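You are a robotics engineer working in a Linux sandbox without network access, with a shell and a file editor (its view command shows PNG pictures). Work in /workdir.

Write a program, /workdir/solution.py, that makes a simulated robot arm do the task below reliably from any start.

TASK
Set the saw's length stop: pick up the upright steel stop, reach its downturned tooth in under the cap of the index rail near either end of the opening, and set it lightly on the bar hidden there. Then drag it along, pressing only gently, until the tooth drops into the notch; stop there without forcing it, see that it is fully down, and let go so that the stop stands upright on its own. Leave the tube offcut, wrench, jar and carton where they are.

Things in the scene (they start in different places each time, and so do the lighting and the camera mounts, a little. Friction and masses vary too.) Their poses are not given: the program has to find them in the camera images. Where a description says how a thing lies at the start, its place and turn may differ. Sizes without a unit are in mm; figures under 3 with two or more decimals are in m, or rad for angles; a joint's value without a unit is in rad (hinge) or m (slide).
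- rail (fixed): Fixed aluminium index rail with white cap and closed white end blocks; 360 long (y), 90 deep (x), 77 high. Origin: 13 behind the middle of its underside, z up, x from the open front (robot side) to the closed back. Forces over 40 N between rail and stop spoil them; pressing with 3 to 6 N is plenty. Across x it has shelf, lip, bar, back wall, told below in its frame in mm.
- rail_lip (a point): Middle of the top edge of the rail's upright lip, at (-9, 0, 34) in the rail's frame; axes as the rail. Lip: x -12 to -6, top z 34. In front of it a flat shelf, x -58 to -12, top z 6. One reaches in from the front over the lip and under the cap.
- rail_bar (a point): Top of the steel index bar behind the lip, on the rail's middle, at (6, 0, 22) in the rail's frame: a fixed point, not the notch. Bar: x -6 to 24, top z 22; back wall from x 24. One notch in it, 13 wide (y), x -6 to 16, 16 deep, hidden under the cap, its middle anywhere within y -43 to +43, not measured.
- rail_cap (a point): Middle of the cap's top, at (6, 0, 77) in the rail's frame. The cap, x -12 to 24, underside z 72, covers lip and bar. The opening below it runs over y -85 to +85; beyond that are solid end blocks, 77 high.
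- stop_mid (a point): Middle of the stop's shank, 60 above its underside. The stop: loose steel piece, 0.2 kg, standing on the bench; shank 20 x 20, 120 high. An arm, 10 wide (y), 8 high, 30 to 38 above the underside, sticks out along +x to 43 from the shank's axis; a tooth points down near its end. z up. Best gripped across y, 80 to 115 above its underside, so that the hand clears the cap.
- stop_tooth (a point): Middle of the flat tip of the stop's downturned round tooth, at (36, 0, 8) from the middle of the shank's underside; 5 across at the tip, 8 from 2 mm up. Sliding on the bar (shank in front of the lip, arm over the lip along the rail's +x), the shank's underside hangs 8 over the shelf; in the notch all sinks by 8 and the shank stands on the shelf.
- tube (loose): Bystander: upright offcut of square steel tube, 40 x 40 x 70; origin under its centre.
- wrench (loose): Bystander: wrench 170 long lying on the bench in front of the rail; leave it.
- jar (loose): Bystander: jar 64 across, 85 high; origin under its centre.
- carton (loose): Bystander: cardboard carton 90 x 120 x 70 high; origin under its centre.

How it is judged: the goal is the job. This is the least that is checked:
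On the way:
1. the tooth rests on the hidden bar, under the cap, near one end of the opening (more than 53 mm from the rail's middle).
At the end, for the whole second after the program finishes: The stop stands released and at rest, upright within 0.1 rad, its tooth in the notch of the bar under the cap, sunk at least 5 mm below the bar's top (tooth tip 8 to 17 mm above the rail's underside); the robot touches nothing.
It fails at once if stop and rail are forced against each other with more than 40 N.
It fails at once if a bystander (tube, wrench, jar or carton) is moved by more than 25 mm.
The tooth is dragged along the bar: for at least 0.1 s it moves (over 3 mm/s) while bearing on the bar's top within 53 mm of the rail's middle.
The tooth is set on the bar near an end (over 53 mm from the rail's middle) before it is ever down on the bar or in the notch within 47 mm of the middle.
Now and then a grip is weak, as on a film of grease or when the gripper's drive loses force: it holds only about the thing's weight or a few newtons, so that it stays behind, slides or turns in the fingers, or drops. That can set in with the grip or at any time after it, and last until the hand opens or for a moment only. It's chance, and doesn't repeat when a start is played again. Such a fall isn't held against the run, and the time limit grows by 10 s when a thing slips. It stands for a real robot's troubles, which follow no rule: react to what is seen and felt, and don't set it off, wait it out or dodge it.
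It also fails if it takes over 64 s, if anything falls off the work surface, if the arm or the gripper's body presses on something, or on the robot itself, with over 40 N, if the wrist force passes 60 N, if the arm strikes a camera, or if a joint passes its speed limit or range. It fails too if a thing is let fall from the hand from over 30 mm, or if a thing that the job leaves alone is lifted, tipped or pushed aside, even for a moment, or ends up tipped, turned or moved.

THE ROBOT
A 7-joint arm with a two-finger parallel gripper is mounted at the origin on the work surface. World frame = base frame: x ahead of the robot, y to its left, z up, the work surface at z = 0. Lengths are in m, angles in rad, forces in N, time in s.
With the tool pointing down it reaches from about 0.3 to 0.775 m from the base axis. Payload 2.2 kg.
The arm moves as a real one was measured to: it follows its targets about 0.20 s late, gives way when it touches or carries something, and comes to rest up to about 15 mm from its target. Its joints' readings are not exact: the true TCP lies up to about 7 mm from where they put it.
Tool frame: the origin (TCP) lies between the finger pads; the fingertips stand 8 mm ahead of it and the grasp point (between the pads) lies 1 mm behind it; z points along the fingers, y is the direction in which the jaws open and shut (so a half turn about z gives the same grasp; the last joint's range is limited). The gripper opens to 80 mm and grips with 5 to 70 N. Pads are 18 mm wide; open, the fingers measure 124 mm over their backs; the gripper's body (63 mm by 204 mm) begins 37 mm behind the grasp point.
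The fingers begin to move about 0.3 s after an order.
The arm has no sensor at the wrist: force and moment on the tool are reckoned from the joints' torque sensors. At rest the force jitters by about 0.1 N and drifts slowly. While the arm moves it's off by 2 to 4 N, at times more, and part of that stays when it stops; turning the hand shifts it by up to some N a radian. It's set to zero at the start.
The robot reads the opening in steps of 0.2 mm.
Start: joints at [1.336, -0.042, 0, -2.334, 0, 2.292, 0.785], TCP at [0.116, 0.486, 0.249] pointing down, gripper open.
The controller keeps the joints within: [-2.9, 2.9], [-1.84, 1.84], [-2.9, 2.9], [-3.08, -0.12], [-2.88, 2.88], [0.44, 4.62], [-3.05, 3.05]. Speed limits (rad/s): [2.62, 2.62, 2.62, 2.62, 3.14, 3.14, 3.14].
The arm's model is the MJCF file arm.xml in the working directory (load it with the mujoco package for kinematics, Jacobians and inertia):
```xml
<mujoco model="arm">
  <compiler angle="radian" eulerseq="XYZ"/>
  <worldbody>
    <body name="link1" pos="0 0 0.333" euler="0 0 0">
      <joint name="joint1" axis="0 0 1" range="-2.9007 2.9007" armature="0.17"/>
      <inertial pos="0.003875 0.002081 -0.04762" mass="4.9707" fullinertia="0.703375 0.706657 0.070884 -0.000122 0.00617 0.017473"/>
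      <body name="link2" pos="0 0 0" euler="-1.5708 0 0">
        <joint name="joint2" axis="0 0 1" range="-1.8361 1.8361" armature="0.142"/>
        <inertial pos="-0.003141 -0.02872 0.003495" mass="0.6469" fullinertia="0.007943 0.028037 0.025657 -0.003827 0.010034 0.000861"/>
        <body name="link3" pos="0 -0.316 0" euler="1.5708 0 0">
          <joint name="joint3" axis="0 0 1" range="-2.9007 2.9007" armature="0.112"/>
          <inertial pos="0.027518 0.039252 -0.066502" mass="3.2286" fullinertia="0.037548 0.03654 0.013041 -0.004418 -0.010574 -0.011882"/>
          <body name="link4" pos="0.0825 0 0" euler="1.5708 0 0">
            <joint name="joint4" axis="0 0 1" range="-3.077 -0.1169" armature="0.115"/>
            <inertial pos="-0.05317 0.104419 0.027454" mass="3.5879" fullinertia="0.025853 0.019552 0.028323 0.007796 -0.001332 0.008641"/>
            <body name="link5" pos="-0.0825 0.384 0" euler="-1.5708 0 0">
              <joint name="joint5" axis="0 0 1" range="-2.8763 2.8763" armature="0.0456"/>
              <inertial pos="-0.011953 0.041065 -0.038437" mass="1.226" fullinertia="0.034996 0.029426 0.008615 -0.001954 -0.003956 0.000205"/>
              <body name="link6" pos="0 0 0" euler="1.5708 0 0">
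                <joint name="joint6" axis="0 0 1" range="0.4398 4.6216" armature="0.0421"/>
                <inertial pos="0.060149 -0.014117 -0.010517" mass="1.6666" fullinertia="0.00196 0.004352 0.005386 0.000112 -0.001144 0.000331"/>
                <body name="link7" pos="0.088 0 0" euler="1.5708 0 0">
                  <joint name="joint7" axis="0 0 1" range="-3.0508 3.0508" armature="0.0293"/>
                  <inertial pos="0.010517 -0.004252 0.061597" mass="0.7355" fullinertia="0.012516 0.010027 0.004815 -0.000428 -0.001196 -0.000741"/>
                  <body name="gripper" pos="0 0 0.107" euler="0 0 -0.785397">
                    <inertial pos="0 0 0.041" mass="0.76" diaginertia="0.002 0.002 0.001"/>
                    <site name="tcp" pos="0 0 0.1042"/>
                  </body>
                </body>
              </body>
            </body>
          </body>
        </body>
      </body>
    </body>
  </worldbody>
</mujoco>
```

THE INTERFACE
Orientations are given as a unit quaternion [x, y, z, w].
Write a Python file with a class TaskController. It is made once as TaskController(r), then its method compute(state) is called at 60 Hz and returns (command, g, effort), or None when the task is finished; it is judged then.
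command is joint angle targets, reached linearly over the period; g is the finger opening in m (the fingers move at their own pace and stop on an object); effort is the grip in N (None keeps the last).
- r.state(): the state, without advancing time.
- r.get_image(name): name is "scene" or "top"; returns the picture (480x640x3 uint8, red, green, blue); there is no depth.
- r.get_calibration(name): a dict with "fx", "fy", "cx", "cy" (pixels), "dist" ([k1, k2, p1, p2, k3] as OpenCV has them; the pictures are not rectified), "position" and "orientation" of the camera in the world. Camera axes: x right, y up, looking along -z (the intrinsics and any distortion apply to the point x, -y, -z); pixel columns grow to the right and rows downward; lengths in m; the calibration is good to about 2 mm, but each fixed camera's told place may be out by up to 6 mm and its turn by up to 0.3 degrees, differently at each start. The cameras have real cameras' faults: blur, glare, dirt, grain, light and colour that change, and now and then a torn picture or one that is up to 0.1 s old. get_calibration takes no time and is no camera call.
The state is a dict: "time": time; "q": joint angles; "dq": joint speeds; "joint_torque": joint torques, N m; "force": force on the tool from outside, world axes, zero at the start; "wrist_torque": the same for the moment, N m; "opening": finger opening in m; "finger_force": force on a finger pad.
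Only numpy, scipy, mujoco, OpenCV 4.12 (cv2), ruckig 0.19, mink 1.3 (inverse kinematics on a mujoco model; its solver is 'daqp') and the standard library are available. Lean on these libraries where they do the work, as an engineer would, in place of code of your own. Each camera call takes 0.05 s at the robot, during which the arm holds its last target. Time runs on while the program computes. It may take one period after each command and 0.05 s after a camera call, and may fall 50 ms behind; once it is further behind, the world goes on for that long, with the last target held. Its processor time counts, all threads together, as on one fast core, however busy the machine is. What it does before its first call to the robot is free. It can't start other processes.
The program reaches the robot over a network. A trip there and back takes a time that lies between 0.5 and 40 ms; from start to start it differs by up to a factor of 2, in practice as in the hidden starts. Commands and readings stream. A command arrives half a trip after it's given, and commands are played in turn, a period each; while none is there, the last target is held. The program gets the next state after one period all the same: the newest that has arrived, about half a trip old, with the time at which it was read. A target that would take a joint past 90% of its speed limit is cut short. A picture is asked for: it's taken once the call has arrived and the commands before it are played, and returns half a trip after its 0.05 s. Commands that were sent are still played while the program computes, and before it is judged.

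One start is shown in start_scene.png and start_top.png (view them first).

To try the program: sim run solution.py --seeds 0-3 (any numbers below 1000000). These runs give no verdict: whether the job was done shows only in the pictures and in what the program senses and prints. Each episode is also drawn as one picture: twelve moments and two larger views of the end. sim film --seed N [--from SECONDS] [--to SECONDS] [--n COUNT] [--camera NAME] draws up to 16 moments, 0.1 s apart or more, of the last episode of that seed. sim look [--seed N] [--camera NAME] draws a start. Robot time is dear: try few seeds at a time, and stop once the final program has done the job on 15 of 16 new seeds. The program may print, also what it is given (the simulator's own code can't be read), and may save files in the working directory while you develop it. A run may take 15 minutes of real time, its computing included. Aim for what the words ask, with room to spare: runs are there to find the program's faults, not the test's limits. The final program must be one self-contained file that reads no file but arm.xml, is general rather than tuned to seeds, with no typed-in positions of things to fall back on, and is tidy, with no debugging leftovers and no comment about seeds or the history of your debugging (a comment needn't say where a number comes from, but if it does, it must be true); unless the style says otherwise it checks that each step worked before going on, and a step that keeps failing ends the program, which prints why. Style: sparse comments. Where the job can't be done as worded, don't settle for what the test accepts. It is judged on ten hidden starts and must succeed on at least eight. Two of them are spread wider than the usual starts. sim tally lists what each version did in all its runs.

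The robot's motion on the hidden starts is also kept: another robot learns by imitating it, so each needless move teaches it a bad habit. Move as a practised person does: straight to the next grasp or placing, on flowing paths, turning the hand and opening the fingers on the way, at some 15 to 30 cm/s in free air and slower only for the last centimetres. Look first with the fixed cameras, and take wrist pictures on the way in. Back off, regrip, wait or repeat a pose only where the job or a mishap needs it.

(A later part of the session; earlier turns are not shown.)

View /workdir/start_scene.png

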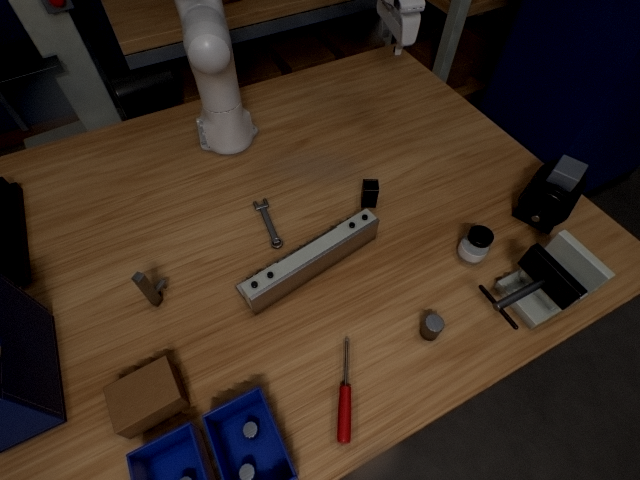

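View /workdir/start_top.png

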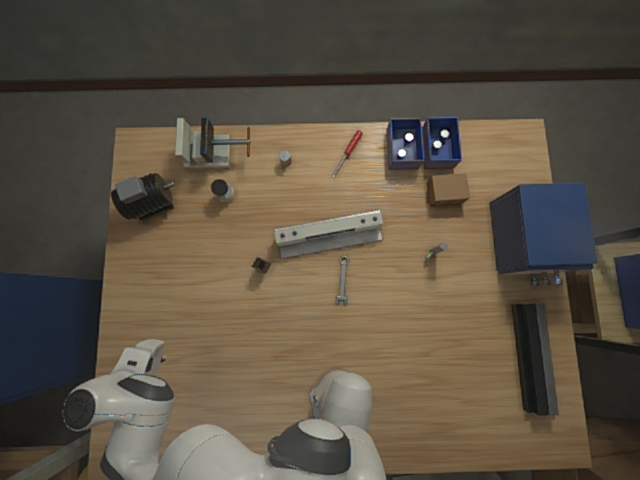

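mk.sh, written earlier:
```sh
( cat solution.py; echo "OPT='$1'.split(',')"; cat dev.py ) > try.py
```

```bash
cd /workdir && cat -n solution.py | sed -n 1,450p
```

```bash
cd /workdir && cat -n solution.py | sed -n 451,900p
```

```bash
cd /workdir && cat dev.py mk.sh ed.py; ls
```

```text
     1	"""Sets the saw's length stop: pick it up, reach in under the cap, drag along the bar, seat it in the notch."""
     2	from collections import deque, namedtuple
     3	from itertools import product
     4	
     5	import cv2
     6	import mink
     7	import mujoco
     8	import numpy as np
     9	import ruckig
    10	from scipy.interpolate import BSpline
    11	from scipy.optimize import minimize
    12	from scipy.spatial.transform import Rotation
    13	
    14	cv2.setNumThreads(1)
    15	
    16	DT = 1 / 60
    17	MM = 1e-3
    18	UP = np.array([0.0, 0.0, 1.0])
    19	FLAT = np.array([1.0, 1.0, 0.0])
    20	CAMERAS = ("scene", "top")
    21	
    22	# Shapes are boxes (lower and upper corner) in the frames of the stop, the rail and the tool.
    23	STOP = MM * np.array([[[-10, -10, 0], [10, 10, 120]], [[10, -5, 30], [43, 5, 38]],
    24	                      [[32.5, -3.5, 8], [39.5, 3.5, 30]]])
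    25	RAIL = MM * np.array([[[-12, -180, 72], [32, 180, 77]], [[-12, -180, 0], [32, 180, 34]],
    26	                      [[24, -180, 0], [32, 180, 77]], [[-16, -180, 0], [32, -85, 77]],
    27	                      [[-16, 85, 0], [32, 180, 77]]])
    28	PALM = MM * np.array([[[-32, -102, -110], [32, 102, -38]]])
    29	BOLTS = MM * np.array([[6, y, 78.5] for y in (-155, -115, 115, 155)])
    30	TOOTH = MM * np.array([36, 0, 8])
    31	
    32	# Rotation vectors of the ways in which a toppled stop can rest.
    33	LEANING = [0, 0.274, 0]
    34	LYING = [[0, -np.pi / 2, 0], [np.pi / 2, 0, 0], [-np.pi / 2, 0, 0], [0, 1.95, 0]]
    35	
    36	# Places of the tooth's tip in the rail's frame.
    37	GATE_X, LIP_TOUCH_X, NOTCH_X = -42 * MM, 14 * MM, 5 * MM
    38	ENTRY_Y, LAST_Y = 66 * MM, 54 * MM
    39	SLOT_Z, BAR_Z = 38 * MM, 22 * MM
    40	SHELF_Z = 6 * MM
    41	
    42	GRIP_HEIGHT = 97 * MM
    43	GRIP_FORCE = 60.0
    44	JAWS_OPEN = 56 * MM
    45	STOP_WEIGHT = 2.0
    46	PRESS = 4.0
    47	ROUNDS = 6
    48	
    49	Pose = namedtuple("Pose", "rot pos")
    50	Match = namedtuple("Match", "score most pos")
    51	Fit = namedtuple("Fit", "score quality lead pose")
    52	
    53	
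    54	class Mishap(Exception):
    55	    """A step went wrong; the stop has to be taken afresh."""
    56	
    57	
    58	class Failed(Exception):
    59	    """The job cannot go on."""
    60	
    61	
    62	def turn(vector):
    63	    return Rotation.from_rotvec(vector).as_matrix()
    64	
    65	
    66	def rot_z(angle):
    67	    c, s = np.cos(angle), np.sin(angle)
    68	    return np.array([[c, -s, 0], [s, c, 0], [0, 0, 1]])
    69	
    70	
    71	def pointing_down(yaw):
    72	    return rot_z(yaw) @ np.diag([1.0, -1, -1])
    73	
    74	
    75	def bearing(v):
    76	    return np.arctan2(v[1], v[0])
    77	
    78	
    79	def wrap(angle):
    80	    return (angle + np.pi) % (2 * np.pi) - np.pi
    81	
    82	
    83	def circle(count):
    84	    angles = np.arange(count) * 2 * np.pi / count
    85	    return np.column_stack([np.cos(angles), np.sin(angles), np.zeros(count)])
    86	
    87	
    88	def grid(x0, x1, y0, y1, z, step):
    89	    x, y = np.meshgrid(np.arange(x0, x1 + step / 2, step), np.arange(y0, y1 + step / 2, step), indexing="ij")
    90	    return np.stack([x, y, np.full_like(x, z)], -1)
    91	
    92	
    93	def square(reach, step):
    94	    return grid(-reach, reach, -reach, reach, 0, step).reshape(-1, 3)
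    95	
    96	
    97	# ---------------------------------------------------------------- seeing
    98	
    99	def blur(img, sigma):
   100	    return cv2.GaussianBlur(img, (0, 0), sigma)
   101	
   102	
   103	def lookup(img, uv):
   104	    rows = uv.reshape(-1, uv.shape[-2], 2).astype(np.float32)
   105	    values = cv2.remap(img, rows, None, cv2.INTER_LINEAR, borderMode=cv2.BORDER_REPLICATE)
   106	    return values.reshape(uv.shape[:-1] + img.shape[2:])
   107	
   108	
   109	def shifted(img, by):
   110	    move = np.float32([[1, 0, -by[1]], [0, 1, -by[0]]])
   111	    return cv2.warpAffine(img, move, img.shape[::-1], flags=cv2.INTER_NEAREST)
   112	
   113	
   114	def salient(img):
   115	    """What stands out from the median of its wider neighbourhood."""
   116	    small = cv2.resize(img - img.mean(), None, fx=0.25, fy=0.25, interpolation=cv2.INTER_AREA)
   117	    around = cv2.medianBlur(np.clip(128 + 64 * small, 0, 255).astype(np.uint8), 13)
   118	    return img - img.mean() - cv2.resize((around.astype(np.float32) - 128) / 64, img.shape[::-1])
   119	
   120	
   121	def peaks(img, count, apart):
   122	    img = img.copy()
   123	    for _ in range(count):
   124	        i, j = np.unravel_index(img.argmax(), img.shape)
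   125	        yield (i, j), float(img[i, j])
   126	        img[max(i - apart, 0):i + apart + 1, max(j - apart, 0):j + apart + 1] = 0
   127	
   128	
   129	class View:
   130	    """The median of three pictures, in log colour. `grey` tells how much less brown than the bench a pixel is."""
   131	
   132	    def __init__(self, cal, pictures, shift):
   133	        self.cal = cal
   134	        self.eye = np.asarray(cal["position"]) + shift
   135	        self.rot = Rotation.from_quat(cal["orientation"]).as_matrix()
   136	        a, b, c = pictures
   137	        img = np.maximum(np.minimum(a, b), np.minimum(np.maximum(a, b), c)).astype(np.float32)
   138	        red, green, self.blue = cv2.split(np.log(img + np.float32(0.1 * img[::8, ::8].mean() + 2)))
   139	        self.light = (red + green + self.blue) / 3
   140	        tint = blur(self.blue - red, 0.7)
   141	        self.grey = salient(tint)
   142	        self.colour = np.dstack([blur(green, 0.6), 1.5 * tint])
   143	
   144	    def pixel(self, points):
   145	        p, c = (points - self.eye) @ self.rot, self.cal
   146	        return np.stack([c["cx"] - c["fx"] * p[..., 0] / p[..., 2], c["cy"] + c["fy"] * p[..., 1] / p[..., 2]], -1)
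   147	
   148	    def sample(self, img, points):
   149	        return lookup(img, self.pixel(points))
   150	
   151	    def erase_stop(self, pose):
   152	        hull = cv2.convexHull(self.pixel(STOP_CORNERS @ pose.rot.T + pose.pos).round().astype(np.int32))
   153	        for img, bench in ((self.grey, 0), (self.light, float(np.percentile(self.light[::8, ::8], 75)))):
   154	            cv2.fillConvexPoly(img, hull, bench)
   155	            cv2.polylines(img, [hull], True, bench, 7)
   156	
   157	    def discount(self, earlier):
   158	        """Keeps only the grey that is new since the earlier view."""
   159	        was = np.tanh(np.maximum(earlier.grey, 0) / 0.15)
   160	        self.grey = self.grey * (1 - was)
   161	
   162	
   163	def fit_bolts(view, pos, yaw):
   164	    light = blur(view.light, 0.8)
   165	    probe = BOLTS[:, None] + np.vstack([2 * MM * circle(12), 13 * MM * circle(12)])
   166	
   167	    def contrast(u):
   168	        values = view.sample(light, probe @ rot_z(u[2] / 150).T + [u[0] * MM, u[1] * MM, 0])
   169	        return values[:, :12].mean() - values[:, 12:].mean()
   170	
   171	    start = np.append(pos[:2] / MM, yaw * 150)
   172	    fit = minimize(contrast, start, method="Nelder-Mead",
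   173	                   options=dict(initial_simplex=start + np.vstack([np.zeros(3), 2 * np.eye(3)]), xatol=0.1))
   174	    return np.append(fit.x[:2] * MM, 0), fit.x[2] / 150, -fit.fun
   175	
   176	
   177	def find_rail(views):
   178	    """Finds the four dark bolts in the white cap. Returns the rail's pose and its place in each view, or None."""
   179	    step = 3 * MM
   180	    cells = grid(0.3, 0.9, -0.55, 0.55, BOLTS[0, 2], step)
   181	    disc = cv2.getStructuringElement(cv2.MORPH_ELLIPSE, (9, 9))
   182	    cues = []
   183	    for view in views:
   184	        spots = cv2.morphologyEx(blur(view.sample(view.light, cells), 0.9), cv2.MORPH_BLACKHAT, disc)
   185	        blue = blur(view.sample(view.blue, cells), 1.5)
   186	        cues.append((np.tanh(spots / 0.6), 0.3 * np.tanh((blue - cv2.blur(blue, (61, 61))) / 0.3)))
   187	
   188	    def match(yaw):
   189	        along = rot_z(yaw)[:, 1] / step
   190	        maps = [sum(shifted(spots, along * y) for y in BOLTS[:, 1])
   191	                + sum(shifted(white, along * y) for y in (-0.135, -0.06, 0, 0.06, 0.135)) for spots, white in cues]
   192	        both = sum(cv2.dilate(m, np.ones((7, 7), np.uint8)) for m in maps)
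   193	        return both.max(), yaw, np.unravel_index(both.argmax(), both.shape), maps
   194	
   195	    _, yaw, (i, j), maps = max(map(match, np.radians(np.arange(-50, 51, 1.5))), key=lambda m: m[0])
   196	    near = np.s_[max(i - 5, 0):i + 6, max(j - 5, 0):j + 6]
   197	    places, yaws, contrasts = zip(*(
   198	        fit_bolts(view, cells[near].reshape(-1, 3)[m[near].argmax()] - BOLTS[0, 0] * rot_z(yaw)[:, 0], yaw)
   199	        for view, m in zip(views, maps)))
   200	    if min(contrasts) < 0.15 or np.ptp(yaws) > 0.05:
   201	        return None
   202	    return Pose(rot_z(np.mean(yaws)), np.mean(places, 0)), places
   203	
   204	
   205	def hidden(points, eye, boxes, pose):
   206	    p = (points - pose.pos) @ pose.rot
   207	    crossings = (boxes[:, :, None] - p) / ((eye - pose.pos) @ pose.rot - p + 1e-12)
   208	    enter, leave = crossings.min(1).max(-1), crossings.max(1).min(-1)
   209	    return ((leave > enter) & (leave > 1e-4)).any(0)
   210	
   211	
   212	def stop_outline():
   213	    """Points on short runs of the stop's edges (with direction and run number) and on its faces (with normal)."""
   214	    runs, faces, axis = [], [], np.eye(3)
   215	    for part, (low, high) in zip(("shank", "arm", "tooth"), STOP):
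   216	        mid, half = (low + high) / 2, (high - low) / 2
   217	        ticks = [(np.arange(n) + 0.5) / n * 2 - 1 for n in np.round(half / (2 * MM)).astype(int)]
   218	        for a in (2,) if part == "tooth" else range(3):
   219	            b, c = (a + 1) % 3, (a + 2) % 3
   220	            for sb, sc in product((-1.01, 1.01), repeat=2):
   221	                for run in np.array_split(ticks[a], -(-len(ticks[a]) // 10)):
   222	                    runs.append([(mid + half * (t * axis[a] + sb * axis[b] + sc * axis[c]), axis[a]) for t in run])
   223	            if part != "tooth":
   224	                faces += [(mid + half * (1.01 * s * axis[a] + u * axis[b] + v * axis[c]), s * axis[a])
   225	                          for s, u, v in product((-1, 1), ticks[b], ticks[c])]
   226	    edges, faces = np.concatenate(runs), np.array(faces)
   227	    return edges[:, 0], edges[:, 1], np.repeat(range(len(runs)), list(map(len, runs))), faces[:, 0], faces[:, 1]
   228	
   229	
   230	EDGE_POINT, EDGE_DIRECTION, EDGE_RUN, FACE_POINT, FACE_NORMAL = stop_outline()
   231	STOP_CORNERS = np.array([corner for box in STOP for corner in product(*box.T)])
   232	
   233	
   234	def match_stop(view, pose, moves, blockers):
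   235	    """Tries the stop at each small move from the pose; returns the best, and the most it could have scored.
   236	
   237	    The score counts contrast along its visible edges and greyness of its upward faces (its sides mirror the bench).
   238	    """
   239	    points = np.vstack([EDGE_POINT, FACE_POINT[FACE_NORMAL @ pose.rot[2] > 0.7]]) @ pose.rot.T + pose.pos
   240	    seen = ~np.any([hidden(points, view.eye, *solid) for solid in [(STOP, pose), *blockers]], 0)
   241	    on_edge = seen[:len(EDGE_POINT)]
   242	    points, n = points[seen], on_edge.sum()
   243	    if not n:
   244	        return Match(0.0, 1.0, pose.pos)
   245	    uv = view.pixel(points)
   246	    along = view.pixel(points[:n] + 4 * MM * EDGE_DIRECTION[on_edge] @ pose.rot.T) - uv[:n]
   247	    length = np.linalg.norm(along, axis=1) + 1e-9
   248	    across = 0.8 * along[:, ::-1] * [1, -1] / length[:, None]
   249	    uv = uv + (view.pixel(points.mean(0) + moves) - view.pixel(points.mean(0)))[:, None]
   250	    steps = lookup(view.colour, uv[:, :n] + across) - lookup(view.colour, uv[:, :n] - across)
   251	    starts = np.flatnonzero(np.diff(EDGE_RUN[on_edge], prepend=-1))
   252	    contrast = np.linalg.norm(np.add.reduceat(steps, starts, axis=1), axis=2) / np.diff(starts, append=n)
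   253	    scores = (np.tanh(contrast / 0.3) - 0.2) @ np.add.reduceat(length, starts)
   254	    if len(points) > n:
   255	        scores += (np.tanh(lookup(view.grey, uv[:, n:]) / 0.25) - 0.3).sum(1)
   256	    return Match(scores.max(), 0.8 * length.sum() + 0.7 * (len(points) - n), pose.pos + moves[scores.argmax()])
   257	
   258	
   259	def fit_stop(views, rest, anchor, place, reach, blockers):
   260	    """Fits turn and place of a stop that rests as given, its anchor point within reach of place.
   261	
   262	    The fit's lead is by how much it outscores clearly different turns.
   263	    """
   264	    height = -(STOP_CORNERS @ rest[2]).min()
   265	
   266	    def attempt(yaw, places, moves):
   267	        rot = rot_z(yaw) @ rest
   268	        offset = (rot @ anchor) * FLAT - UP * height
   269	        found = [match_stop(v, Pose(rot, p - offset), moves, blockers) for v, p in zip(views, places)]
   270	        return sum(m.score for m in found), yaw, [m.pos + offset for m in found], found
   271	
   272	    def best_of(attempts):
   273	        return max(attempts, key=lambda each: each[0])
   274	
   275	    coarse = [attempt(yaw, [place * FLAT] * len(views), square(reach, reach / 4))
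   276	              for yaw in np.radians(np.arange(-180, 180, 12))]
   277	    score, yaw, places, found = best_of(coarse)
   278	    lead = score - max(each[0] for each in coarse if np.cos(each[1] - yaw) < 0.8)
   279	    for spread, near in ((5, reach / 3), (2, 2 * MM)):
   280	        score, yaw, places, found = best_of([attempt(yaw + np.radians(spread * k), places, square(near, near / 3))
   281	                                             for k in range(-2, 3)])
   282	    pose = Pose(rot_z(yaw) @ rest, np.mean([m.pos for m in found], 0))
   283	    return Fit(score, score / sum(m.most for m in found), lead, pose)
   284	
   285	
   286	def bench_cells(z, near):
   287	    """A grid at height z, and which cells are in the arm's reach and, if near is given, not far from there."""
   288	    cells = grid(0.1, 0.8, -0.54, 0.54, z, 3 * MM)
   289	    radius = np.linalg.norm(cells[..., :2], axis=-1)
   290	    allowed = (radius > 0.28) & (radius < 0.8)
   291	    if near is not None:
   292	        allowed &= np.linalg.norm((cells - near) * FLAT, axis=-1) < 0.3
   293	    return cells, allowed.astype(np.float32)
   294	
   295	
   296	def find_standing(views, blockers, near=None, rest=np.eye(3)):
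   297	    """Looks for the stop's top, a lone grey patch in both views, and returns the likeliest fit."""
   298	    top = UP * STOP[0, 1, 2]
   299	    cells, both = bench_cells(top[2], near)
   300	    for view, spare in zip(views, (1, 3)):  # from above, the stop's arm may adjoin the patch
   301	        grey = blur(view.sample(view.grey, cells), 1.5)
   302	        around = np.maximum(np.sort([shifted(grey, d) for d in 8 * circle(12)], 0)[-spare], 0)
   303	        both *= cv2.dilate(np.maximum(grey - around, 0) / (np.abs(grey) + around + 0.1), np.ones((3, 3), np.uint8))
   304	    patches = list(peaks(blur(both, 1), 4, 8))
   305	    fits = [(fit_stop(views, rest, top, cells[cell], 6 * MM, blockers), strength)
   306	            for cell, strength in patches if strength >= 0.3 * patches[0][1]]
   307	    return max(fits, key=lambda each: (each[0].score + 3 * each[0].lead) * each[1] ** 0.5)[0]
   308	
   309	
   310	def find_lying(views, blockers, near):
   311	    """Fits the stop on its back, on a side or on its arm to the largest grey patch on the bench."""
   312	    cells, both = bench_cells(20 * MM, near)
   313	    for view, floor in zip(views, (0.05, 0.0)):  # the rail may hide it from the scene camera
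   314	        both *= np.maximum(blur(np.tanh(view.sample(view.grey, cells) / 0.3), 1.5), 0) + floor
   315	    place = cells.reshape(-1, 3)[blur(both, 8).argmax()]
   316	    return max((fit_stop(views, turn(rest), UP * 0.06, place, 20 * MM, blockers) for rest in LYING),
   317	               key=lambda fit: fit.score)
   318	
   319	
   320	class Obstacles:
   321	    """A map of how high the rail and the other things stand on the bench, as far as both cameras agree."""
   322	
   323	    STEP = 3 * MM
   324	
   325	    def __init__(self, views, rail):
   326	        cells = grid(0.0, 0.9, -0.7, 0.7, 0.0, self.STEP)
   327	        self.corner = cells[0, 0]
   328	        things = [np.maximum(v.grey - 0.12, -0.5 - salient(blur(v.light, 1))) for v in views]
   329	        low, high = (np.all([v.sample(img, cells + UP * z) > 0 for v, img in zip(views, things)], 0).astype(np.uint8)
   330	                     for z in (4 * MM, 62 * MM))
   331	        broad = cv2.getStructuringElement(cv2.MORPH_ELLIPSE, (9, 9))
   332	        tall = cv2.dilate(cv2.erode(high, broad), broad, iterations=2)
   333	        self.height = np.maximum(10 * MM * cv2.medianBlur(low, 3), 90 * MM * tall)
   334	        x, y, _ = np.moveaxis((cells - rail.pos) @ rail.rot, -1, 0)
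   335	        self.height[(abs(x + 0.013) < 0.052) & (abs(y) < 0.195)] = SHELF_Z
   336	        self.height[(abs(x - 0.008) < 0.027) & (abs(y) < 0.183)] = 0.082
   337	
   338	    def hits(self, points):
   339	        i, j = np.clip(np.round((points - self.corner)[:, :2] / self.STEP), 0, np.subtract(self.height.shape, 1)).T
   340	        return np.sum(points[:, 2] < self.height[i.astype(int), j.astype(int)])
   341	
   342	
   343	# ---------------------------------------------------------------- moving
   344	
   345	class Kinematics:
   346	    def __init__(self, model, q):
   347	        self.config = mink.Configuration(model, q)
   348	        self.tool = mink.FrameTask("tcp", "site", 1.0, 1.0)
   349	        self.posture = mink.PostureTask(model, [0, 0, 0.02, 0, 0, 0, 0], gain=0.1)
   350	        self.posture.set_target(np.zeros(7))
   351	        self.limits = [mink.ConfigurationLimit(model, min_distance_from_limits=0.06)]
   352	
   353	    def solve(self, pose):
   354	        self.tool.set_target(mink.SE3.from_rotation_and_translation(mink.SO3.from_matrix(pose.rot), pose.pos))
   355	        for _ in range(2):
   356	            speed = mink.solve_ik(self.config, [self.tool, self.posture], DT, "daqp", 1e-4, limits=self.limits)
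   357	            self.config.integrate_inplace(speed, DT)
   358	        return self.config.q
   359	
   360	    def rehearse(self, start, goal, spin):
   361	        """Goes through an arching move. Returns the largest joint travel; infinite if the arm cannot make it."""
   362	        path = [self.config.q]
   363	        for f in np.linspace(0.1, 1, 10):
   364	            pos = start.pos + f * (goal.pos - start.pos) + UP * 0.3 * f * (1 - f)
   365	            path.append(self.solve(Pose(blend(start.rot, goal.rot, spin, f), pos)))
   366	        path = np.array(path)
   367	        near_limit = np.abs(path[1:, :, None] - self.config.model.jnt_range).min() < 0.1
   368	        wrist_straight = path[1:, 5].max() > 2.98
   369	        if near_limit or wrist_straight or np.linalg.norm(self.tool.compute_error(self.config)) > 2 * MM:
   370	            return np.inf
   371	        return 10 * np.abs(np.diff(path, axis=0)).max()
   372	
   373	
   374	def plan_path(points, speed):
   375	    """Samples the spline that the points span. Returns the samples and the way to each, lengthened in bends."""
   376	    degree = min(3, len(points) - 1)
   377	    knots = np.r_[[0] * degree, np.linspace(0, 1, len(points) - degree + 1), [1] * degree]
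   378	    samples = BSpline(knots, points, degree)(np.linspace(0, 1, 2000))
   379	    steps = np.diff(samples, axis=0)
   380	    ds = np.linalg.norm(steps, axis=1) + 1e-12
   381	    bend = np.linalg.norm(np.gradient(steps / ds[:, None], axis=0), axis=1) / ds
   382	    limit, ramp = np.clip(1.0 / (bend + 1e-9), 1e-4, speed ** 2), 2 * 0.6 * np.cumsum(ds)
   383	    limit = np.minimum(np.minimum.accumulate(limit - ramp) + ramp,
   384	                       np.minimum.accumulate((limit + ramp)[::-1])[::-1] - ramp)
   385	    return samples, np.r_[0, np.cumsum(ds * speed / np.sqrt(limit))]
   386	
   387	
   388	def blend(start, goal, spin, f):
   389	    """Part f of the turn from start to goal that includes the given spin about the vertical."""
   390	    tilt = Rotation.from_matrix(rot_z(-spin) @ goal @ start.T).as_rotvec()
   391	    return rot_z(spin * f) @ turn(tilt * f) @ start
   392	
   393	
   394	class Arm:
   395	    """Leads the soft, sticky arm along a reference pose, with targets that allow for its servo and friction."""
   396	
   397	    # Fitted to recorded motion of the arm.
   398	    DELAY = 0.1
   399	    JOINT_STIFFNESS = np.diag([40.0, 30, 50, 25, 35, 25, 10])
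   400	    JOINT_DAMPING = 1.2 * np.diag([4.0, 6, 5, 5, 3, 2, 1])
   401	    FLANGE_STIFFNESS = np.repeat([420.0, 16], 3)
   402	    FLANGE_DAMPING = np.repeat([37.0, 2], 3)
   403	    FRICTION = np.array([0.75, 1.12, 0.55, 0.8, 0.6, 0.6, 0.4])
   404	    SAG = 1.5
   405	
   406	    def __init__(self, model, state):
   407	        self.model, self.data = model, mujoco.MjData(model)
   408	        self.ik = Kinematics(model, state["q"])
   409	        self.plan = deque([(state["time"] - 1, state["q"])], 30)
   410	        self.forces = deque([], 24)
   411	        self.sense(state)
   412	        self.rot, self.pos = self.tcp
   413	        self.vel, self.dq, self.trim = np.zeros(3), np.zeros(7), np.zeros(7)
   414	        self.lift = 0.0
   415	        self.floating = False
   416	
   417	    def sense(self, state):
   418	        self.time = state["time"]
   419	        self.data.qpos[:] = state["q"]
   420	        mujoco.mj_forward(self.model, self.data)
   421	        self.tcp = Pose(self.data.site_xmat[0].reshape(3, 3).copy(), self.data.site_xpos[0].copy())
   422	        self.jac = np.zeros((6, 7))
   423	        mujoco.mj_jacSite(self.model, self.data, self.jac[:3], self.jac[3:], 0)
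   424	        times, angles = zip(*self.plan)
   425	        self.error = np.array([np.interp(self.time - self.DELAY, times, q) for q in zip(*angles)]) - state["q"]
   426	        self.lag = self.jac[:3] @ self.error
   427	        self.speed = self.jac[:3] @ state["dq"]
   428	        self.forces.append(state["force"])
   429	
   430	    def heading(self):
   431	        return bearing(self.rot[:, 1]) + np.pi / 2
   432	
   433	    def tilt(self):
   434	        return np.arccos(min(-self.rot[2, 2], 1))
   435	
   436	    def wrist(self):
   437	        """The last joint's angle if the hand pointed straight down with its present heading."""
   438	        now = self.plan[-1][1][6]
   439	        return now + wrap(bearing(self.pos) - self.heading() + np.pi / 4 - now)
   440	
   441	    def force_rise(self):
   442	        forces = np.array(self.forces)
   443	        return forces[-4:].mean(0) - forces[:12].mean(0)
   444	
   445	    def command(self):
   446	        q = self.ik.solve(Pose(self.rot, self.pos))
   447	        dq, error = (q - self.plan[-1][1]) / DT, self.error
   448	        self.plan.append((self.time, q))
   449	        # While floating, height is left to the contact: it gets neither feed-forward nor correction.
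   450	        led = np.eye(7) - self.floating * np.outer(np.linalg.pinv(self.jac)[:, 2], self.jac[2])
```

```text
   451	        dq = led @ dq
   452	        inertia = np.zeros(7)
   453	        mujoco.mj_mulM(self.model, self.data, inertia, np.clip((dq - self.dq) / DT, -3, 3))
   454	        self.dq = dq
   455	        flange = self.ik.config.get_frame_jacobian("gripper", "body")
   456	        stiffness = self.JOINT_STIFFNESS + flange.T * self.FLANGE_STIFFNESS @ flange
   457	        damping = self.JOINT_DAMPING + flange.T * self.FLANGE_DAMPING @ flange
   458	        error = error - dq * (error @ dq) / (dq @ dq + 0.15 ** 2)  # at speed, being a little late does no harm
   459	        correction = led.T @ stiffness @ led @ error
   460	        self.trim = np.clip(self.trim + DT * (2.5 * correction - 0.7 * self.trim), -self.FRICTION, self.FRICTION)
   461	        torque = (inertia + damping @ dq + self.FRICTION * np.tanh(dq / 0.004) + 0.4 * correction + self.trim
   462	                  + self.jac[2] * (self.SAG + self.lift))
   463	        return np.clip(q + np.linalg.solve(stiffness, torque), *self.model.jnt_range.T)
   464	
   465	    def relax(self, *directions):
   466	        """Stops, and moves the reference to where the hand is along these directions, so that it pushes no more."""
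   467	        self.vel = np.zeros(3)
   468	        self.pos = self.pos + sum(d * ((self.tcp.pos - self.pos) @ d) for d in directions)
   469	        self.plan = deque([(self.time - 1, self.ik.solve(Pose(self.rot, self.pos)))], 30)
   470	
   471	    def glide(self, vel, accel=0.3):
   472	        change = vel - self.vel
   473	        self.vel = self.vel + change * min(1, accel * DT / (np.linalg.norm(change) + 1e-12))
   474	        self.pos = self.pos + self.vel * DT
   475	
   476	    def wait(self, seconds):
   477	        for _ in range(round(seconds / DT)):
   478	            self.glide(np.zeros(3))
   479	            yield
   480	
   481	    def brake(self):
   482	        while self.vel.any():
   483	            self.glide(np.zeros(3), 1.0)
   484	            yield
   485	
   486	    def sweep(self, points, rot=None, spin=0.0, travel=0.0, speed=0.28, end_speed=0.0):
   487	        """Follows the spline that the points span, turning to rot on the way. Yields the time left.
   488	
   489	        travel, the largest joint travel of the turn, sets the least duration; a joint that still races slows the pace.
   490	        """
   491	        samples, way = plan_path(np.vstack([self.pos, points]), speed)
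   492	        ask, timing = ruckig.InputParameter(1), ruckig.Trajectory(1)
   493	        ask.target_position, ask.target_velocity = [way[-1]], [end_speed]
   494	        ask.max_velocity, ask.max_acceleration, ask.max_jerk = [speed], [0.55], [2.5]
   495	        ask.minimum_duration = max(travel / 1.05, 1.3 * travel ** 0.5, DT)
   496	        ruckig.Ruckig(1).calculate(ask, timing)
   497	        start, clock, pace = self.rot, 0.0, 1.0
   498	        while clock < timing.duration - DT / 2:
   499	            pace = np.clip(pace * (1.7 / (np.abs(self.dq).max() + 1e-6)) ** 0.5, 0.1, min(pace + 0.03, 1))
   500	            clock += DT * pace
   501	            pos = np.array([np.interp(timing.at_time(clock)[0][0], way, axis) for axis in samples.T])
   502	            self.vel, self.pos = (pos - self.pos) / DT, pos
   503	            if rot is not None:
   504	                f = np.clip((clock / timing.duration - 0.03) / 0.89, 0, 1)
   505	                self.rot = blend(start, rot, spin, f * f * (3 - 2 * f))
   506	            yield timing.duration - clock
   507	        if not end_speed:
   508	            self.vel = np.zeros(3)
   509	
   510	    def unhindered(self, steps, direction):
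   511	        """Runs a slow sweep; stops and returns False if something holds the hand back along direction."""
   512	        for _ in steps:
   513	            yield
   514	            if self.lag @ direction > 2.5 * MM and self.force_rise() @ direction < -2.0:
   515	                self.relax(direction)
   516	                return False
   517	        return True
   518	
   519	    def feel(self, direction, speed, reach):
   520	        """Moves until the hand is held back; returns False if nothing stopped it within reach."""
   521	        start, lags = self.tcp.pos, deque([], 15)
   522	        while (self.tcp.pos - start) @ direction < reach:
   523	            self.glide(direction * speed)
   524	            yield
   525	            lags.append(self.lag @ direction)
   526	            stalled = lags[-1] - min(lags) > 1.0 * MM and self.speed @ direction < 0.3 * speed
   527	            if stalled and (self.force_rise() @ direction < -1.5 or lags[-1] > 4 * MM):
   528	                self.vel = np.zeros(3)
   529	                return True
   530	        self.relax(direction)
   531	        return False
   532	
   533	
   534	# ---------------------------------------------------------------- the job
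   535	
   536	class TaskController:
   537	    def __init__(self, r):
   538	        self.model = mujoco.MjModel.from_xml_path("arm.xml")
   539	        self.r = r
   540	        self.cal = [r.get_calibration(name) for name in CAMERAS]
   541	        self.shifts = np.zeros((2, 3))
   542	        self.state = r.state()
   543	        self.arm = Arm(self.model, self.state)
   544	        self.jaws = self.state["opening"]
   545	        self.held = None  # the stop's pose in the tool frame
   546	        self.steps = self.job()
   547	
   548	    def compute(self, state):
   549	        self.state = state
   550	        self.arm.sense(state)
   551	        try:
   552	            if self.held is not None and state["opening"] < 14 * MM:
   553	                self.expected = self.upright(0.0)
   554	                self.held = None
   555	                self.steps.throw(Mishap("the stop slipped out of the fingers"))
   556	            else:
   557	                next(self.steps)
   558	        except StopIteration:
   559	            return None
   560	        except Failed as why:
   561	            print(f"Giving up: {why}.")
   562	            return None
   563	        return self.arm.command(), self.jaws, GRIP_FORCE
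   564	
   565	    def job(self):
   566	        stop = self.survey()
   567	        yield
   568	        for _ in range(ROUNDS):
   569	            self.expected, seated = stop, False
   570	            try:
   571	                if stop.rot[2, 2] < 0.9:
   572	                    yield from self.stand_up(stop)
   573	                else:
   574	                    yield from self.pick_and_carry(stop)
   575	                    yield from self.reach_in()
   576	                    yield from self.drag()
   577	                    self.expected, seated = self.upright(SHELF_Z), True
   578	                    yield from self.let_go()
   579	                    yield from self.arm.sweep([self.arm.pos + UP * 0.07])
   580	            except Mishap as what:
   581	                print(f"{self.arm.time:.1f} s: {what}.")
   582	                yield from self.recover()
   583	            stop = yield from self.find_again(seated)
   584	            x, y, _ = self.in_rail(stop)
   585	            if stop.rot[2, 2] > 0.9 and abs(x - NOTCH_X) < 18 * MM and abs(y) < 0.085:
   586	                if not seated or stop.rot[2, 2] < 0.99:
   587	                    raise Failed("the stop is caught in the rail, but not seated")
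   588	                print("The stop stands in the notch.")
   589	                return
   590	        raise Failed(f"the stop is still not set after {ROUNDS} rounds")
   591	
   592	    # -- looking
   593	
   594	    def look(self, cameras=2):
   595	        shots = [[self.r.get_image(name) for name in CAMERAS[:cameras]] for _ in range(3)]
   596	        return [View(*each) for each in zip(self.cal, zip(*shots), self.shifts)]
   597	
   598	    def survey(self):
   599	        for _ in range(3):
   600	            views = self.look()
   601	            found = find_rail(views)
   602	            if found:
   603	                self.rail, places = found
   604	                for i, place in enumerate(places):  # make the cameras agree on the rail
   605	                    self.shifts[i] += self.rail.pos - place
   606	                    views[i].eye += self.rail.pos - place
   607	                fit = find_standing(views, [(RAIL, self.rail)])
   608	                if fit.quality > 0.15:
   609	                    for view in views:
   610	                        view.erase_stop(fit.pose)
   611	                    self.surroundings, self.obstacles = views, Obstacles(views, self.rail)
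   612	                    return fit.pose
   613	        raise Failed("cannot make out the rail and the stop")
   614	
   615	    def glimpse(self, poses, reach, quality):
   616	        """Looks past the hand for the stop near one of these poses. Returns its pose, or None."""
   617	        view, = self.look(1)
   618	        blockers = [(RAIL, self.rail), (PALM, self.arm.tcp)]
   619	        found = []
   620	        for rot, pos in poses:
   621	            pos = match_stop(view, Pose(rot, pos), square(reach, 2 * MM), blockers).pos
   622	            found.append((match_stop(view, Pose(rot, pos), square(2 * MM, 0.5 * MM), blockers), rot))
   623	        match, rot = max(found, key=lambda each: each[0].score / each[0].most)
   624	        return Pose(rot, match.pos) if match.score > max(quality * match.most, 15) else None
   625	
   626	    def find_again(self, seated):
   627	        """Sees whether the stop is where it was left; if not, clears the view and searches for it."""
   628	        arm, (rot, near) = self.arm, self.expected
   629	        poses = [Pose(rot, near)]
   630	        if not seated and rot[2, 2] > 0.9:
   631	            rot = rot_z(bearing(rot[:, 0]))
   632	            poses = [Pose(rot, near * FLAT), Pose(rot @ turn(LEANING), near * FLAT + UP * 3 * MM)]
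   633	        stop = self.glimpse(poses, 14 * MM, 0.25) if seated else self.glimpse(poses, 22 * MM, 0.42)
   634	        if stop:
   635	            return stop
   636	        aside = bearing(near) + (1.1 if bearing(near) < 0.35 else -1.1)
   637	        unwind = arm.wrist() - np.pi / 4
   638	        yield from arm.sweep([arm.pos * FLAT + UP * 0.26, rot_z(aside) @ [0.46, 0, 0.25]], pointing_down(aside),
   639	                             aside - bearing(arm.pos) + unwind, abs(unwind) + arm.tilt())
   640	        yield from arm.wait(0.1)
   641	        blockers = [(RAIL, self.rail)]
   642	        for _ in range(2):
   643	            views = self.look()
   644	            if seated:
   645	                fit = fit_stop(views, np.eye(3), UP * 0.06, near, 14 * MM, blockers)
   646	                if fit.quality > 0.35:
   647	                    return fit.pose
   648	            for view, earlier in zip(views, self.surroundings):
   649	                view.discount(earlier)
   650	            fit = max(find_standing(views, blockers, near), find_standing(views, blockers, near, turn(LEANING)),
   651	                      find_lying(views, blockers, near), key=lambda fit: fit.score * abs(fit.quality))
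   652	            yield
   653	            if fit.quality > 0.3:
   654	                return fit.pose
   655	        raise Failed("cannot find the stop again")
   656	
   657	    def free_spot(self, near):
   658	        """The nearest bare place on the bench that is well in reach and well in front of the rail."""
   659	        spots = near * FLAT + square(0.2, 0.02)
   660	        radius = np.linalg.norm(spots, axis=1)
   661	        spots = spots[((spots - self.rail.pos) @ self.rail.rot[:, 0] < -0.115) & (radius > 0.36) & (radius < 0.62)]
   662	        ground = square(32 * MM, 4 * MM) + UP * 4 * MM
   663	        return min(spots, key=lambda s: self.obstacles.hits(s + ground) + 5 * np.linalg.norm(s - near * FLAT))
   664	
   665	    # -- where the held stop is
   666	
   667	    def carried(self):
   668	        tcp = self.arm.tcp
   669	        return Pose(tcp.rot @ self.held.rot, tcp.pos + tcp.rot @ self.held.pos)
   670	
   671	    def upright(self, z):
   672	        """The pose that the held stop will have if it comes to stand at height z."""
   673	        stop = self.carried()
   674	        return Pose(rot_z(bearing(stop.rot[:, 0])), stop.pos * FLAT + UP * z)
   675	
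   676	    def in_rail(self, stop):
   677	        """Where the tooth's tip of this stop is in the rail's frame."""
   678	        return (stop.pos + stop.rot @ TOOTH - self.rail.pos) @ self.rail.rot
   679	
   680	    def tooth(self):
   681	        return self.in_rail(self.carried())
   682	
   683	    def hand_for(self, *tooth):
   684	        """Where the hand is when the tooth's tip is at this point of the rail's frame."""
   685	        return self.rail.pos + self.rail.rot @ (tooth - TOOTH - self.held.rot.T @ self.held.pos)
   686	
   687	    def revise(self, move):
   688	        self.held = Pose(self.held.rot, self.held.pos + self.arm.tcp.rot.T @ move)
   689	
   690	    # -- steps
   691	
   692	    def check_grip(self):
   693	        if self.state["finger_force"] < 0.4 * GRIP_FORCE:
   694	            raise Mishap("the grip has gone weak")
   695	
   696	    def approach(self, hand, spin, travel):
   697	        """Brings the hand to this pose, coming in along the fingers. Yields the time left."""
   698	        arm = self.arm
   699	        points = [hand.pos - hand.rot[:, 2] * back for back in (0.11, 0.06, 0)]
   700	        if np.linalg.norm((hand.pos - arm.pos) * FLAT) < 0.06 and travel < 0.8:
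   701	            points = points[1:]
   702	        else:
   703	            via = (arm.pos + points[0]) * FLAT / 2
   704	            points.insert(0, via * max(1, 0.43 / np.linalg.norm(via)) + UP * 0.23)
   705	            if arm.pos[2] < 0.2:
   706	                points.insert(0, arm.pos * FLAT + UP * 0.2)
   707	        yield from arm.sweep(points, hand.rot, spin, travel)
   708	
   709	    def grasp(self, stop, hand, spin, travel):
   710	        arm = self.arm
   711	        self.jaws = JAWS_OPEN
   712	        for left in self.approach(hand, spin, travel):
   713	            if left < 0.45:
   714	                self.jaws = 0.0
   715	            yield
   716	        for _ in range(round(1.2 / DT)):
   717	            yield
   718	            if self.state["opening"] < 23 * MM and self.state["finger_force"] > 0.7 * GRIP_FORCE:
   719	                break
   720	        if not 17 * MM < self.state["opening"] < 23 * MM:
   721	            raise Mishap("the fingers did not shut squarely on the shank")
   722	        self.check_grip()
   723	        tcp = arm.tcp
   724	        self.held = Pose(tcp.rot.T @ stop.rot, tcp.rot.T @ (stop.pos - hand.pos * FLAT - tcp.pos * UP))
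   725	        arm.lift = STOP_WEIGHT
   726	
   727	    def pick_and_carry(self, stop):
   728	        arm, yaw = self.arm, bearing(stop.rot[:, 0])
   729	        heading, wrist = arm.heading(), arm.wrist()
   730	        options = []
   731	        for half_turns, turns in product(range(-2, 3), range(-1, 2)):
   732	            to_stop = wrap(yaw - heading) + np.pi * half_turns
   733	            to_rail = wrap(bearing(self.rail.rot[:, 0]) - yaw) + 2 * np.pi * turns
   734	            first = bearing(stop.pos) - bearing(arm.pos) - to_stop
   735	            second = bearing(self.rail.pos) - bearing(stop.pos) - to_rail
   736	            beyond = max(abs(wrist + first) - 2.8, abs(wrist + first + second) - 2.65, 0)
   737	            options.append((abs(first) + 1.3 * abs(second) + 100 * beyond, to_stop, abs(first), to_rail, abs(second)))
   738	        _, to_stop, first, to_rail, second = min(options)
   739	        hand = Pose(stop.rot @ pointing_down(heading + to_stop - yaw), stop.pos + stop.rot[:, 2] * GRIP_HEIGHT)
   740	        yield from self.grasp(stop, hand, to_stop, first + arm.tilt())
   741	
   742	        self.side = 1 if self.in_rail(stop)[1] > 0 else -1
   743	        y = self.side * ENTRY_Y
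   744	        lane = np.linspace(arm.pos, self.hand_for(GATE_X - 0.03, y, SLOT_Z), 30)[:, None] + 0.065 * circle(16)
   745	        rise = 0.125 if self.obstacles.hits(lane.reshape(-1, 3) * FLAT + UP * 0.025) else 0.05
   746	        points = [arm.pos + UP * 0.65 * rise, arm.pos + UP * rise, self.hand_for(GATE_X - 0.035, y, rise),
   747	                  self.hand_for(GATE_X - 0.02, y, SLOT_Z), self.hand_for(GATE_X, y, SLOT_Z)]
   748	        for _ in arm.sweep(points, self.rail.rot @ self.held.rot.T, to_rail, second):
   749	            yield
   750	            if self.carried().pos[2] < 15 * MM:
   751	                self.check_grip()
   752	
   753	    def reach_in(self):
   754	        """Passes the tooth between lip and cap, feels for the depth, and lowers the tooth on to the bar."""
   755	        arm, ahead, y = self.arm, self.rail.rot[:, 0], self.side * ENTRY_Y
   756	        yield from arm.wait(0.05)
   757	        seen = self.glimpse([self.carried()], 26 * MM, 0.25)
   758	        yield
   759	        self.check_grip()
   760	        if seen:
   761	            self.revise(seen.pos - self.carried().pos)
   762	        x = self.tooth()[0]
   763	        points = [self.hand_for(to, y, SLOT_Z) for to in (x + 6 * MM, x + 14 * MM, LIP_TOUCH_X - 14 * MM)]
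   764	        if not (yield from arm.unhindered(arm.sweep(points, speed=0.05, end_speed=0.018), ahead)):
   765	            raise Mishap("the tooth did not pass between lip and cap")
   766	        beyond = 6 * MM if seen else 18 * MM
   767	        yield from arm.feel(ahead, 0.018, LIP_TOUCH_X + beyond - self.tooth()[0])
   768	        arm.relax(ahead)
   769	        doubt = (seen.pos - self.surroundings[0].eye) * FLAT if seen else ahead  # a picture errs along its line of sight
   770	        self.revise(doubt / (doubt @ ahead) * (LIP_TOUCH_X - self.tooth()[0]))
   771	        points = [self.hand_for(NOTCH_X, y, z) for z in (SLOT_Z - 2 * MM, BAR_Z + 5 * MM)]
   772	        yield from arm.sweep(points, speed=0.05, end_speed=0.012)
   773	        if not (yield from arm.feel(-UP, 0.012, self.tooth()[2] - BAR_Z + 3 * MM)):
   774	            raise Mishap("the stop gave way instead of bearing on the bar")
   775	        early = self.tooth()[2] - BAR_Z
   776	        if early < 9 * MM:
   777	            self.revise(-UP * early)
   778	        if early > 4.5 * MM:
   779	            raise Mishap("the tooth came down too early")
   780	
   781	    def drag(self):
   782	        """Drags the tooth along the bar until it drops, and sees it fully down."""
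   783	        arm, way = self.arm, -self.side * self.rail.rot[:, 1]
   784	        arm.floating = True
   785	        levels = deque([self.tooth()[2]], 36)
   786	        while np.median(levels) - levels[-1] < 0.9 * MM:
   787	            if self.tooth()[1] * self.side < -LAST_Y:
   788	                raise Mishap("the tooth did not find the notch")
   789	            if arm.lag @ way > 6 * MM:
   790	                raise Mishap("the stop is stuck on the bar")
   791	            self.check_grip()
   792	            arm.glide(way * 0.022, 0.1)
   793	            arm.pos[2] += 0.05 * (arm.tcp.pos[2] - arm.pos[2])
   794	            arm.lift += 0.05 * (STOP_WEIGHT - PRESS - arm.lift)
   795	            yield
   796	            levels.append(self.tooth()[2])
   797	        bar = np.median(levels)
   798	        arm.floating, arm.lift = False, STOP_WEIGHT
   799	        arm.pos = arm.tcp.pos + way * 3 * MM - UP * 2 * MM
   800	        arm.relax()
   801	        arm.vel = -UP * 0.012
   802	        firm = yield from arm.feel(-UP, 0.012, 11 * MM - (bar - self.tooth()[2]))
   803	        sunk = bar - self.tooth()[2]
   804	        if not (firm and 6.5 * MM < sunk < 9.5 * MM):
   805	            # The stop may have moved in the fingers; if the tooth is in the notch, the notch's wall will tell.
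   806	            arm.relax(UP)
   807	            if sunk < 4 * MM or not (yield from arm.feel(way, 0.012, 9 * MM)):
   808	                raise Mishap("the stop sank in the fingers, not into the notch")
   809	
   810	    def let_go(self):
   811	        arm = self.arm
   812	        self.held, self.jaws, arm.lift = None, JAWS_OPEN, 0.0
   813	        arm.relax(*np.eye(3))
   814	        for _ in range(round(1.5 / DT)):
   815	            yield
   816	            if self.state["opening"] > 36 * MM:
   817	                return
   818	        raise Failed("the fingers do not open")
   819	
   820	    def set_down(self):
   821	        """Lowers the held stop on to the bench and lets go."""
   822	        yield from self.arm.feel(-UP, 0.025, self.carried().pos[2] + 12 * MM)
   823	        self.expected = self.upright(0.0)
   824	        yield from self.let_go()
   825	
   826	    def hover(self, spot, rot, via=(), spin=0.0, travel=0.0):
   827	        """Brings the held stop to just above the spot, turned as rot says."""
   828	        hand = rot @ self.held.rot.T
   829	        yield from self.arm.sweep([*via, spot + UP * 0.03 - hand @ self.held.pos], hand, spin, travel, speed=0.2)
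   830	
   831	    def back_out(self):
   832	        arm = self.arm
   833	        self.revise(UP * max(BAR_Z - self.tooth()[2], 0))  # a stop that seems to be lower has given way
   834	        for extra in (0, 5 * MM, -4 * MM):
   835	            x, y, _ = self.tooth()
   836	            points = [self.hand_for(to, y, SLOT_Z + extra) for to in (x, x, x, min(x, GATE_X))]
   837	            if (yield from arm.unhindered(arm.sweep(points, speed=0.05), -self.rail.rot[:, 0])):
   838	                return
   839	        raise Failed("the stop is caught in the rail")
   840	
   841	    def recover(self):
   842	        """Stands the stop on the bench if it is still held; opens the hand and lifts it clear."""
   843	        arm = self.arm
   844	        arm.floating, arm.lift = False, STOP_WEIGHT
   845	        try:
   846	            yield from arm.brake()
   847	            if self.held is not None:
   848	                x, y, _ = self.tooth()
   849	                if x > GATE_X - 0.03 and abs(y) < 0.1:
   850	                    yield from self.back_out()
   851	                    yield from self.hover(self.free_spot(self.carried().pos), self.rail.rot)
   852	                yield from self.set_down()
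   853	        except Mishap as what:
   854	            print(f"{arm.time:.1f} s: {what}.")
   855	            yield from arm.brake()
   856	        yield from self.let_go()
   857	        yield from arm.sweep([arm.pos + UP * max(0.165 - arm.pos[2], 0.01)])
   858	
   859	    # -- a fallen stop
   860	
   861	    def palm_blocked(self, hand):
   862	        palm = [grid(-0.036, 0.036, -0.108, 0.108, z, 0.012).reshape(-1, 3) for z in (-0.034, -0.06, -0.09)]
   863	        wrist = [0.055 * circle(24) - UP * z for z in (0.12, 0.15)]
   864	        return self.obstacles.hits(hand.pos + np.vstack(palm + wrist) @ hand.rot.T) > 2
   865	
   866	    def stand_up(self, stop):
   867	        """Takes a fallen stop with the hand leaning one way, and stands it up with the hand leaning the other."""
   868	        arm, shank = self.arm, stop.rot[:, 2]
   869	        hinge = np.cross(shank, UP) / np.linalg.norm(shank * FLAT)
   870	        fall = np.arccos(shank[2])
   871	        grip = stop.pos + shank * GRIP_HEIGHT
   872	        grip[2] = max(grip[2], 15 * MM)
   873	        spot = self.free_spot(grip)
   874	        options = []
   875	        for share, flip in product((0.5, 0.35, 0.2, 0.1), (1, -1)):
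   876	            hand = Pose(turn(-hinge * fall * share) @ pointing_down(bearing(shank * flip)), grip)
   877	            if self.palm_blocked(hand):
   878	                continue
   879	            spin = wrap(bearing(shank * flip) - arm.heading())
   880	            trial = Kinematics(self.model, arm.ik.config.q)
   881	            first, taken = trial.rehearse(Pose(arm.rot, arm.pos), hand, spin), trial.config.q
   882	            for swing in np.linspace(-2.4, 2.4, 7):
   883	                righting = rot_z(swing) @ turn(hinge * fall)
   884	                trial.config.update(taken)
   885	                second = trial.rehearse(hand, Pose(righting @ hand.rot, spot + UP * GRIP_HEIGHT), swing)
   886	                if np.isfinite(first + second):
   887	                    options.append((first + second - 4 * share, hand, spin, first, righting, swing, second))
   888	        yield
   889	        if not options:
   890	            yield from self.slide_clear(stop)
   891	            return
   892	        _, hand, spin, first, righting, swing, second = min(options, key=lambda option: option[0])
   893	        yield from self.grasp(stop, hand, spin, first)
   894	        via = [grip + UP * 0.08, grip + UP * 0.17, spot + UP * 0.19]
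   895	        yield from self.hover(spot, righting @ stop.rot, via, swing, second)
   896	        yield from self.set_down()
   897	        away = arm.pos - arm.rot[:, 2] * 0.05
   898	        yield from arm.sweep([away, away + UP * 0.05])
   899	
   900	    def slide_clear(self, stop):
```

```text

import pickle,functools
def wrapgen(name):
    f=getattr(TaskController,name)
    def g(s,*a,**k):
        s.notes.append((s.state['time'],name))
        r=yield from f(s,*a,**k)
        if name in('reach_in','drag') : s.say(name+' done',s.tooth()*1e3)
        if name=='find_again': s.say('found',r.pos*1e3,r.rot[2],s.in_rail(r)*1e3)
        return r
    setattr(TaskController,name,g)
for n in('grasp','reach_in','drag','let_go','recover','set_down','stand_up','slide_clear','back_out','find_again'): wrapgen(n)
Base=TaskController
class TaskController(Base):
    def __init__(s,r):
        s.log=[];s.notes=[];s.pics=[];s.looks=[];s.bag={}
        class R:
            state=staticmethod(r.state);get_calibration=staticmethod(r.get_calibration)
            def get_image(_,n):
                im=r.get_image(n);s.pics.append((s.state['time'],n,im,s.state['q'],s.notes[-1][1] if s.notes else ''));return im
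        Base.__init__(s,R())
        s.key='%.4f'%s.cal[0]['position'][0]
        fe=s.arm.feel
        def feel(d,*a):
            r=yield from fe(d,*a);s.say('feel',d.round(),r,s.tooth()*1e3 if s.held is not None else '');return r
        s.arm.feel=feel
    def say(s,tag,*a):
        with np.printoptions(precision=1,suppress=True): print('%.2f'%s.state['time'],tag,*a)
    def glimpse(s,poses,reach,q):
        del ALL[:];r=Base.glimpse(s,poses,reach,q);ms=ALL[1::2];i=int(np.argmax([m.score/m.most for m in ms]));m=ms[i];pose=poses[i]
        s.say('glimpse',[(round(m.score),round(float(m.score/m.most),2)) for m in ms],(m.pos-pose.pos)@s.rail.rot*1e3)
        s.looks.append((len(s.pics),tuple(pose),(m.score,m.pos),tuple(s.arm.tcp),s.state['opening']));return r
    def survey(s):
        r=Base.survey(s);s.say('rail',s.rail.pos*1e3,round(bearing(s.rail.rot[:,0]),2),'stop',r.pos*1e3,round(bearing(r.rot[:,0]),2));return r
    def compute(s,st):
        if 'grease' in OPT and st['finger_force']>2: st=dict(st,finger_force=60.)
        try: out=Base.compute(s,st)
        except Exception:
            import traceback;print(traceback.format_exc());out=None
        if out is None:
            pickle.dump(dict(log=s.log,notes=s.notes,pics=s.pics,looks=s.looks,cal=dict(zip(CAMERAS,s.cal)),shifts=s.shifts,rail=tuple(s.rail)),open('/workdir/logs/r_%s.pkl'%s.key,'wb'));print('log',s.key)
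            return
        out=fault(s,out)
        s.log.append(dict(st,cmd=out[0],tcp=s.arm.tcp.pos,rot=s.arm.tcp.rot,ref=s.arm.pos.copy(),lag=s.arm.lag,trim=s.arm.trim,err=s.arm.error,tooth=s.tooth() if s.held is not None else np.zeros(3)))
        return out
def fault(s,out):
    # test faults: name:after:duration:opening_mm:effort
    for o in OPT:
        if ':' in o:
            n,a,d,g,e=o.split(':');t0=[t for t,k in s.notes if k==n] if n!='carry' else [l['time'] for l in s.log if l['tooth'].any()][:1]
            if t0 and 0<=s.state['time']-t0[0]-float(a)<float(d) and not any(k=='let_go' and t>t0[0] for t,k in s.notes if float(d)>5): out=(out[0],float(g)*1e-3,float(e))
    return out

ALL=[];_ms=match_stop;_fs=fit_stop
def match_stop(*a):
    ALL.append(_ms(*a));return ALL[-1]
def fit_stop(*a):
    f=_fs(*a)
    if 'v' in OPT: print('   fit',round(f.score),round(f.quality,2),round(f.lead),(f.pose.pos*1e3).round(),f.pose.rot[2].round(1),f.pose.rot[:,2].round(1))
    return f
( cat solution.py; echo "OPT='$1'.split(',')"; cat dev.py ) > try.py
class Ed:
    def __init__(s,f): s.f=f;s.s=open(f).read()
    def rep(s,a,b):
        assert s.s.count(a)==1,(s.s.count(a),a)
        s.s=s.s.replace(a,b)
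    def cut(s,a,b,new):
        i=s.s.index(a);j=s.s.index(b,i) if b else len(s.s);s.s=s.s[:i]+new+s.s[j:]
    def save(s): open(s.f,'w').write(s.s)
a1.py
a2.py
a3.py
a4.py
a5.py
after.py
arm.xml
cap.py
ctl.py
data
dev.py
ed.py
ev.py
ev2.py
gl.py
ident.py
k1.py
k2.py
ld.py
logs
m.png
m2.png
mk.sh
mont.py
old
pics
pl.py
plot.py
s.png
scene.png
snaps.py
solution.py
start_scene.png
start_top.png
t1.py
t2.py
t3.py
t4.py
top.png
try.py
vis.py
```

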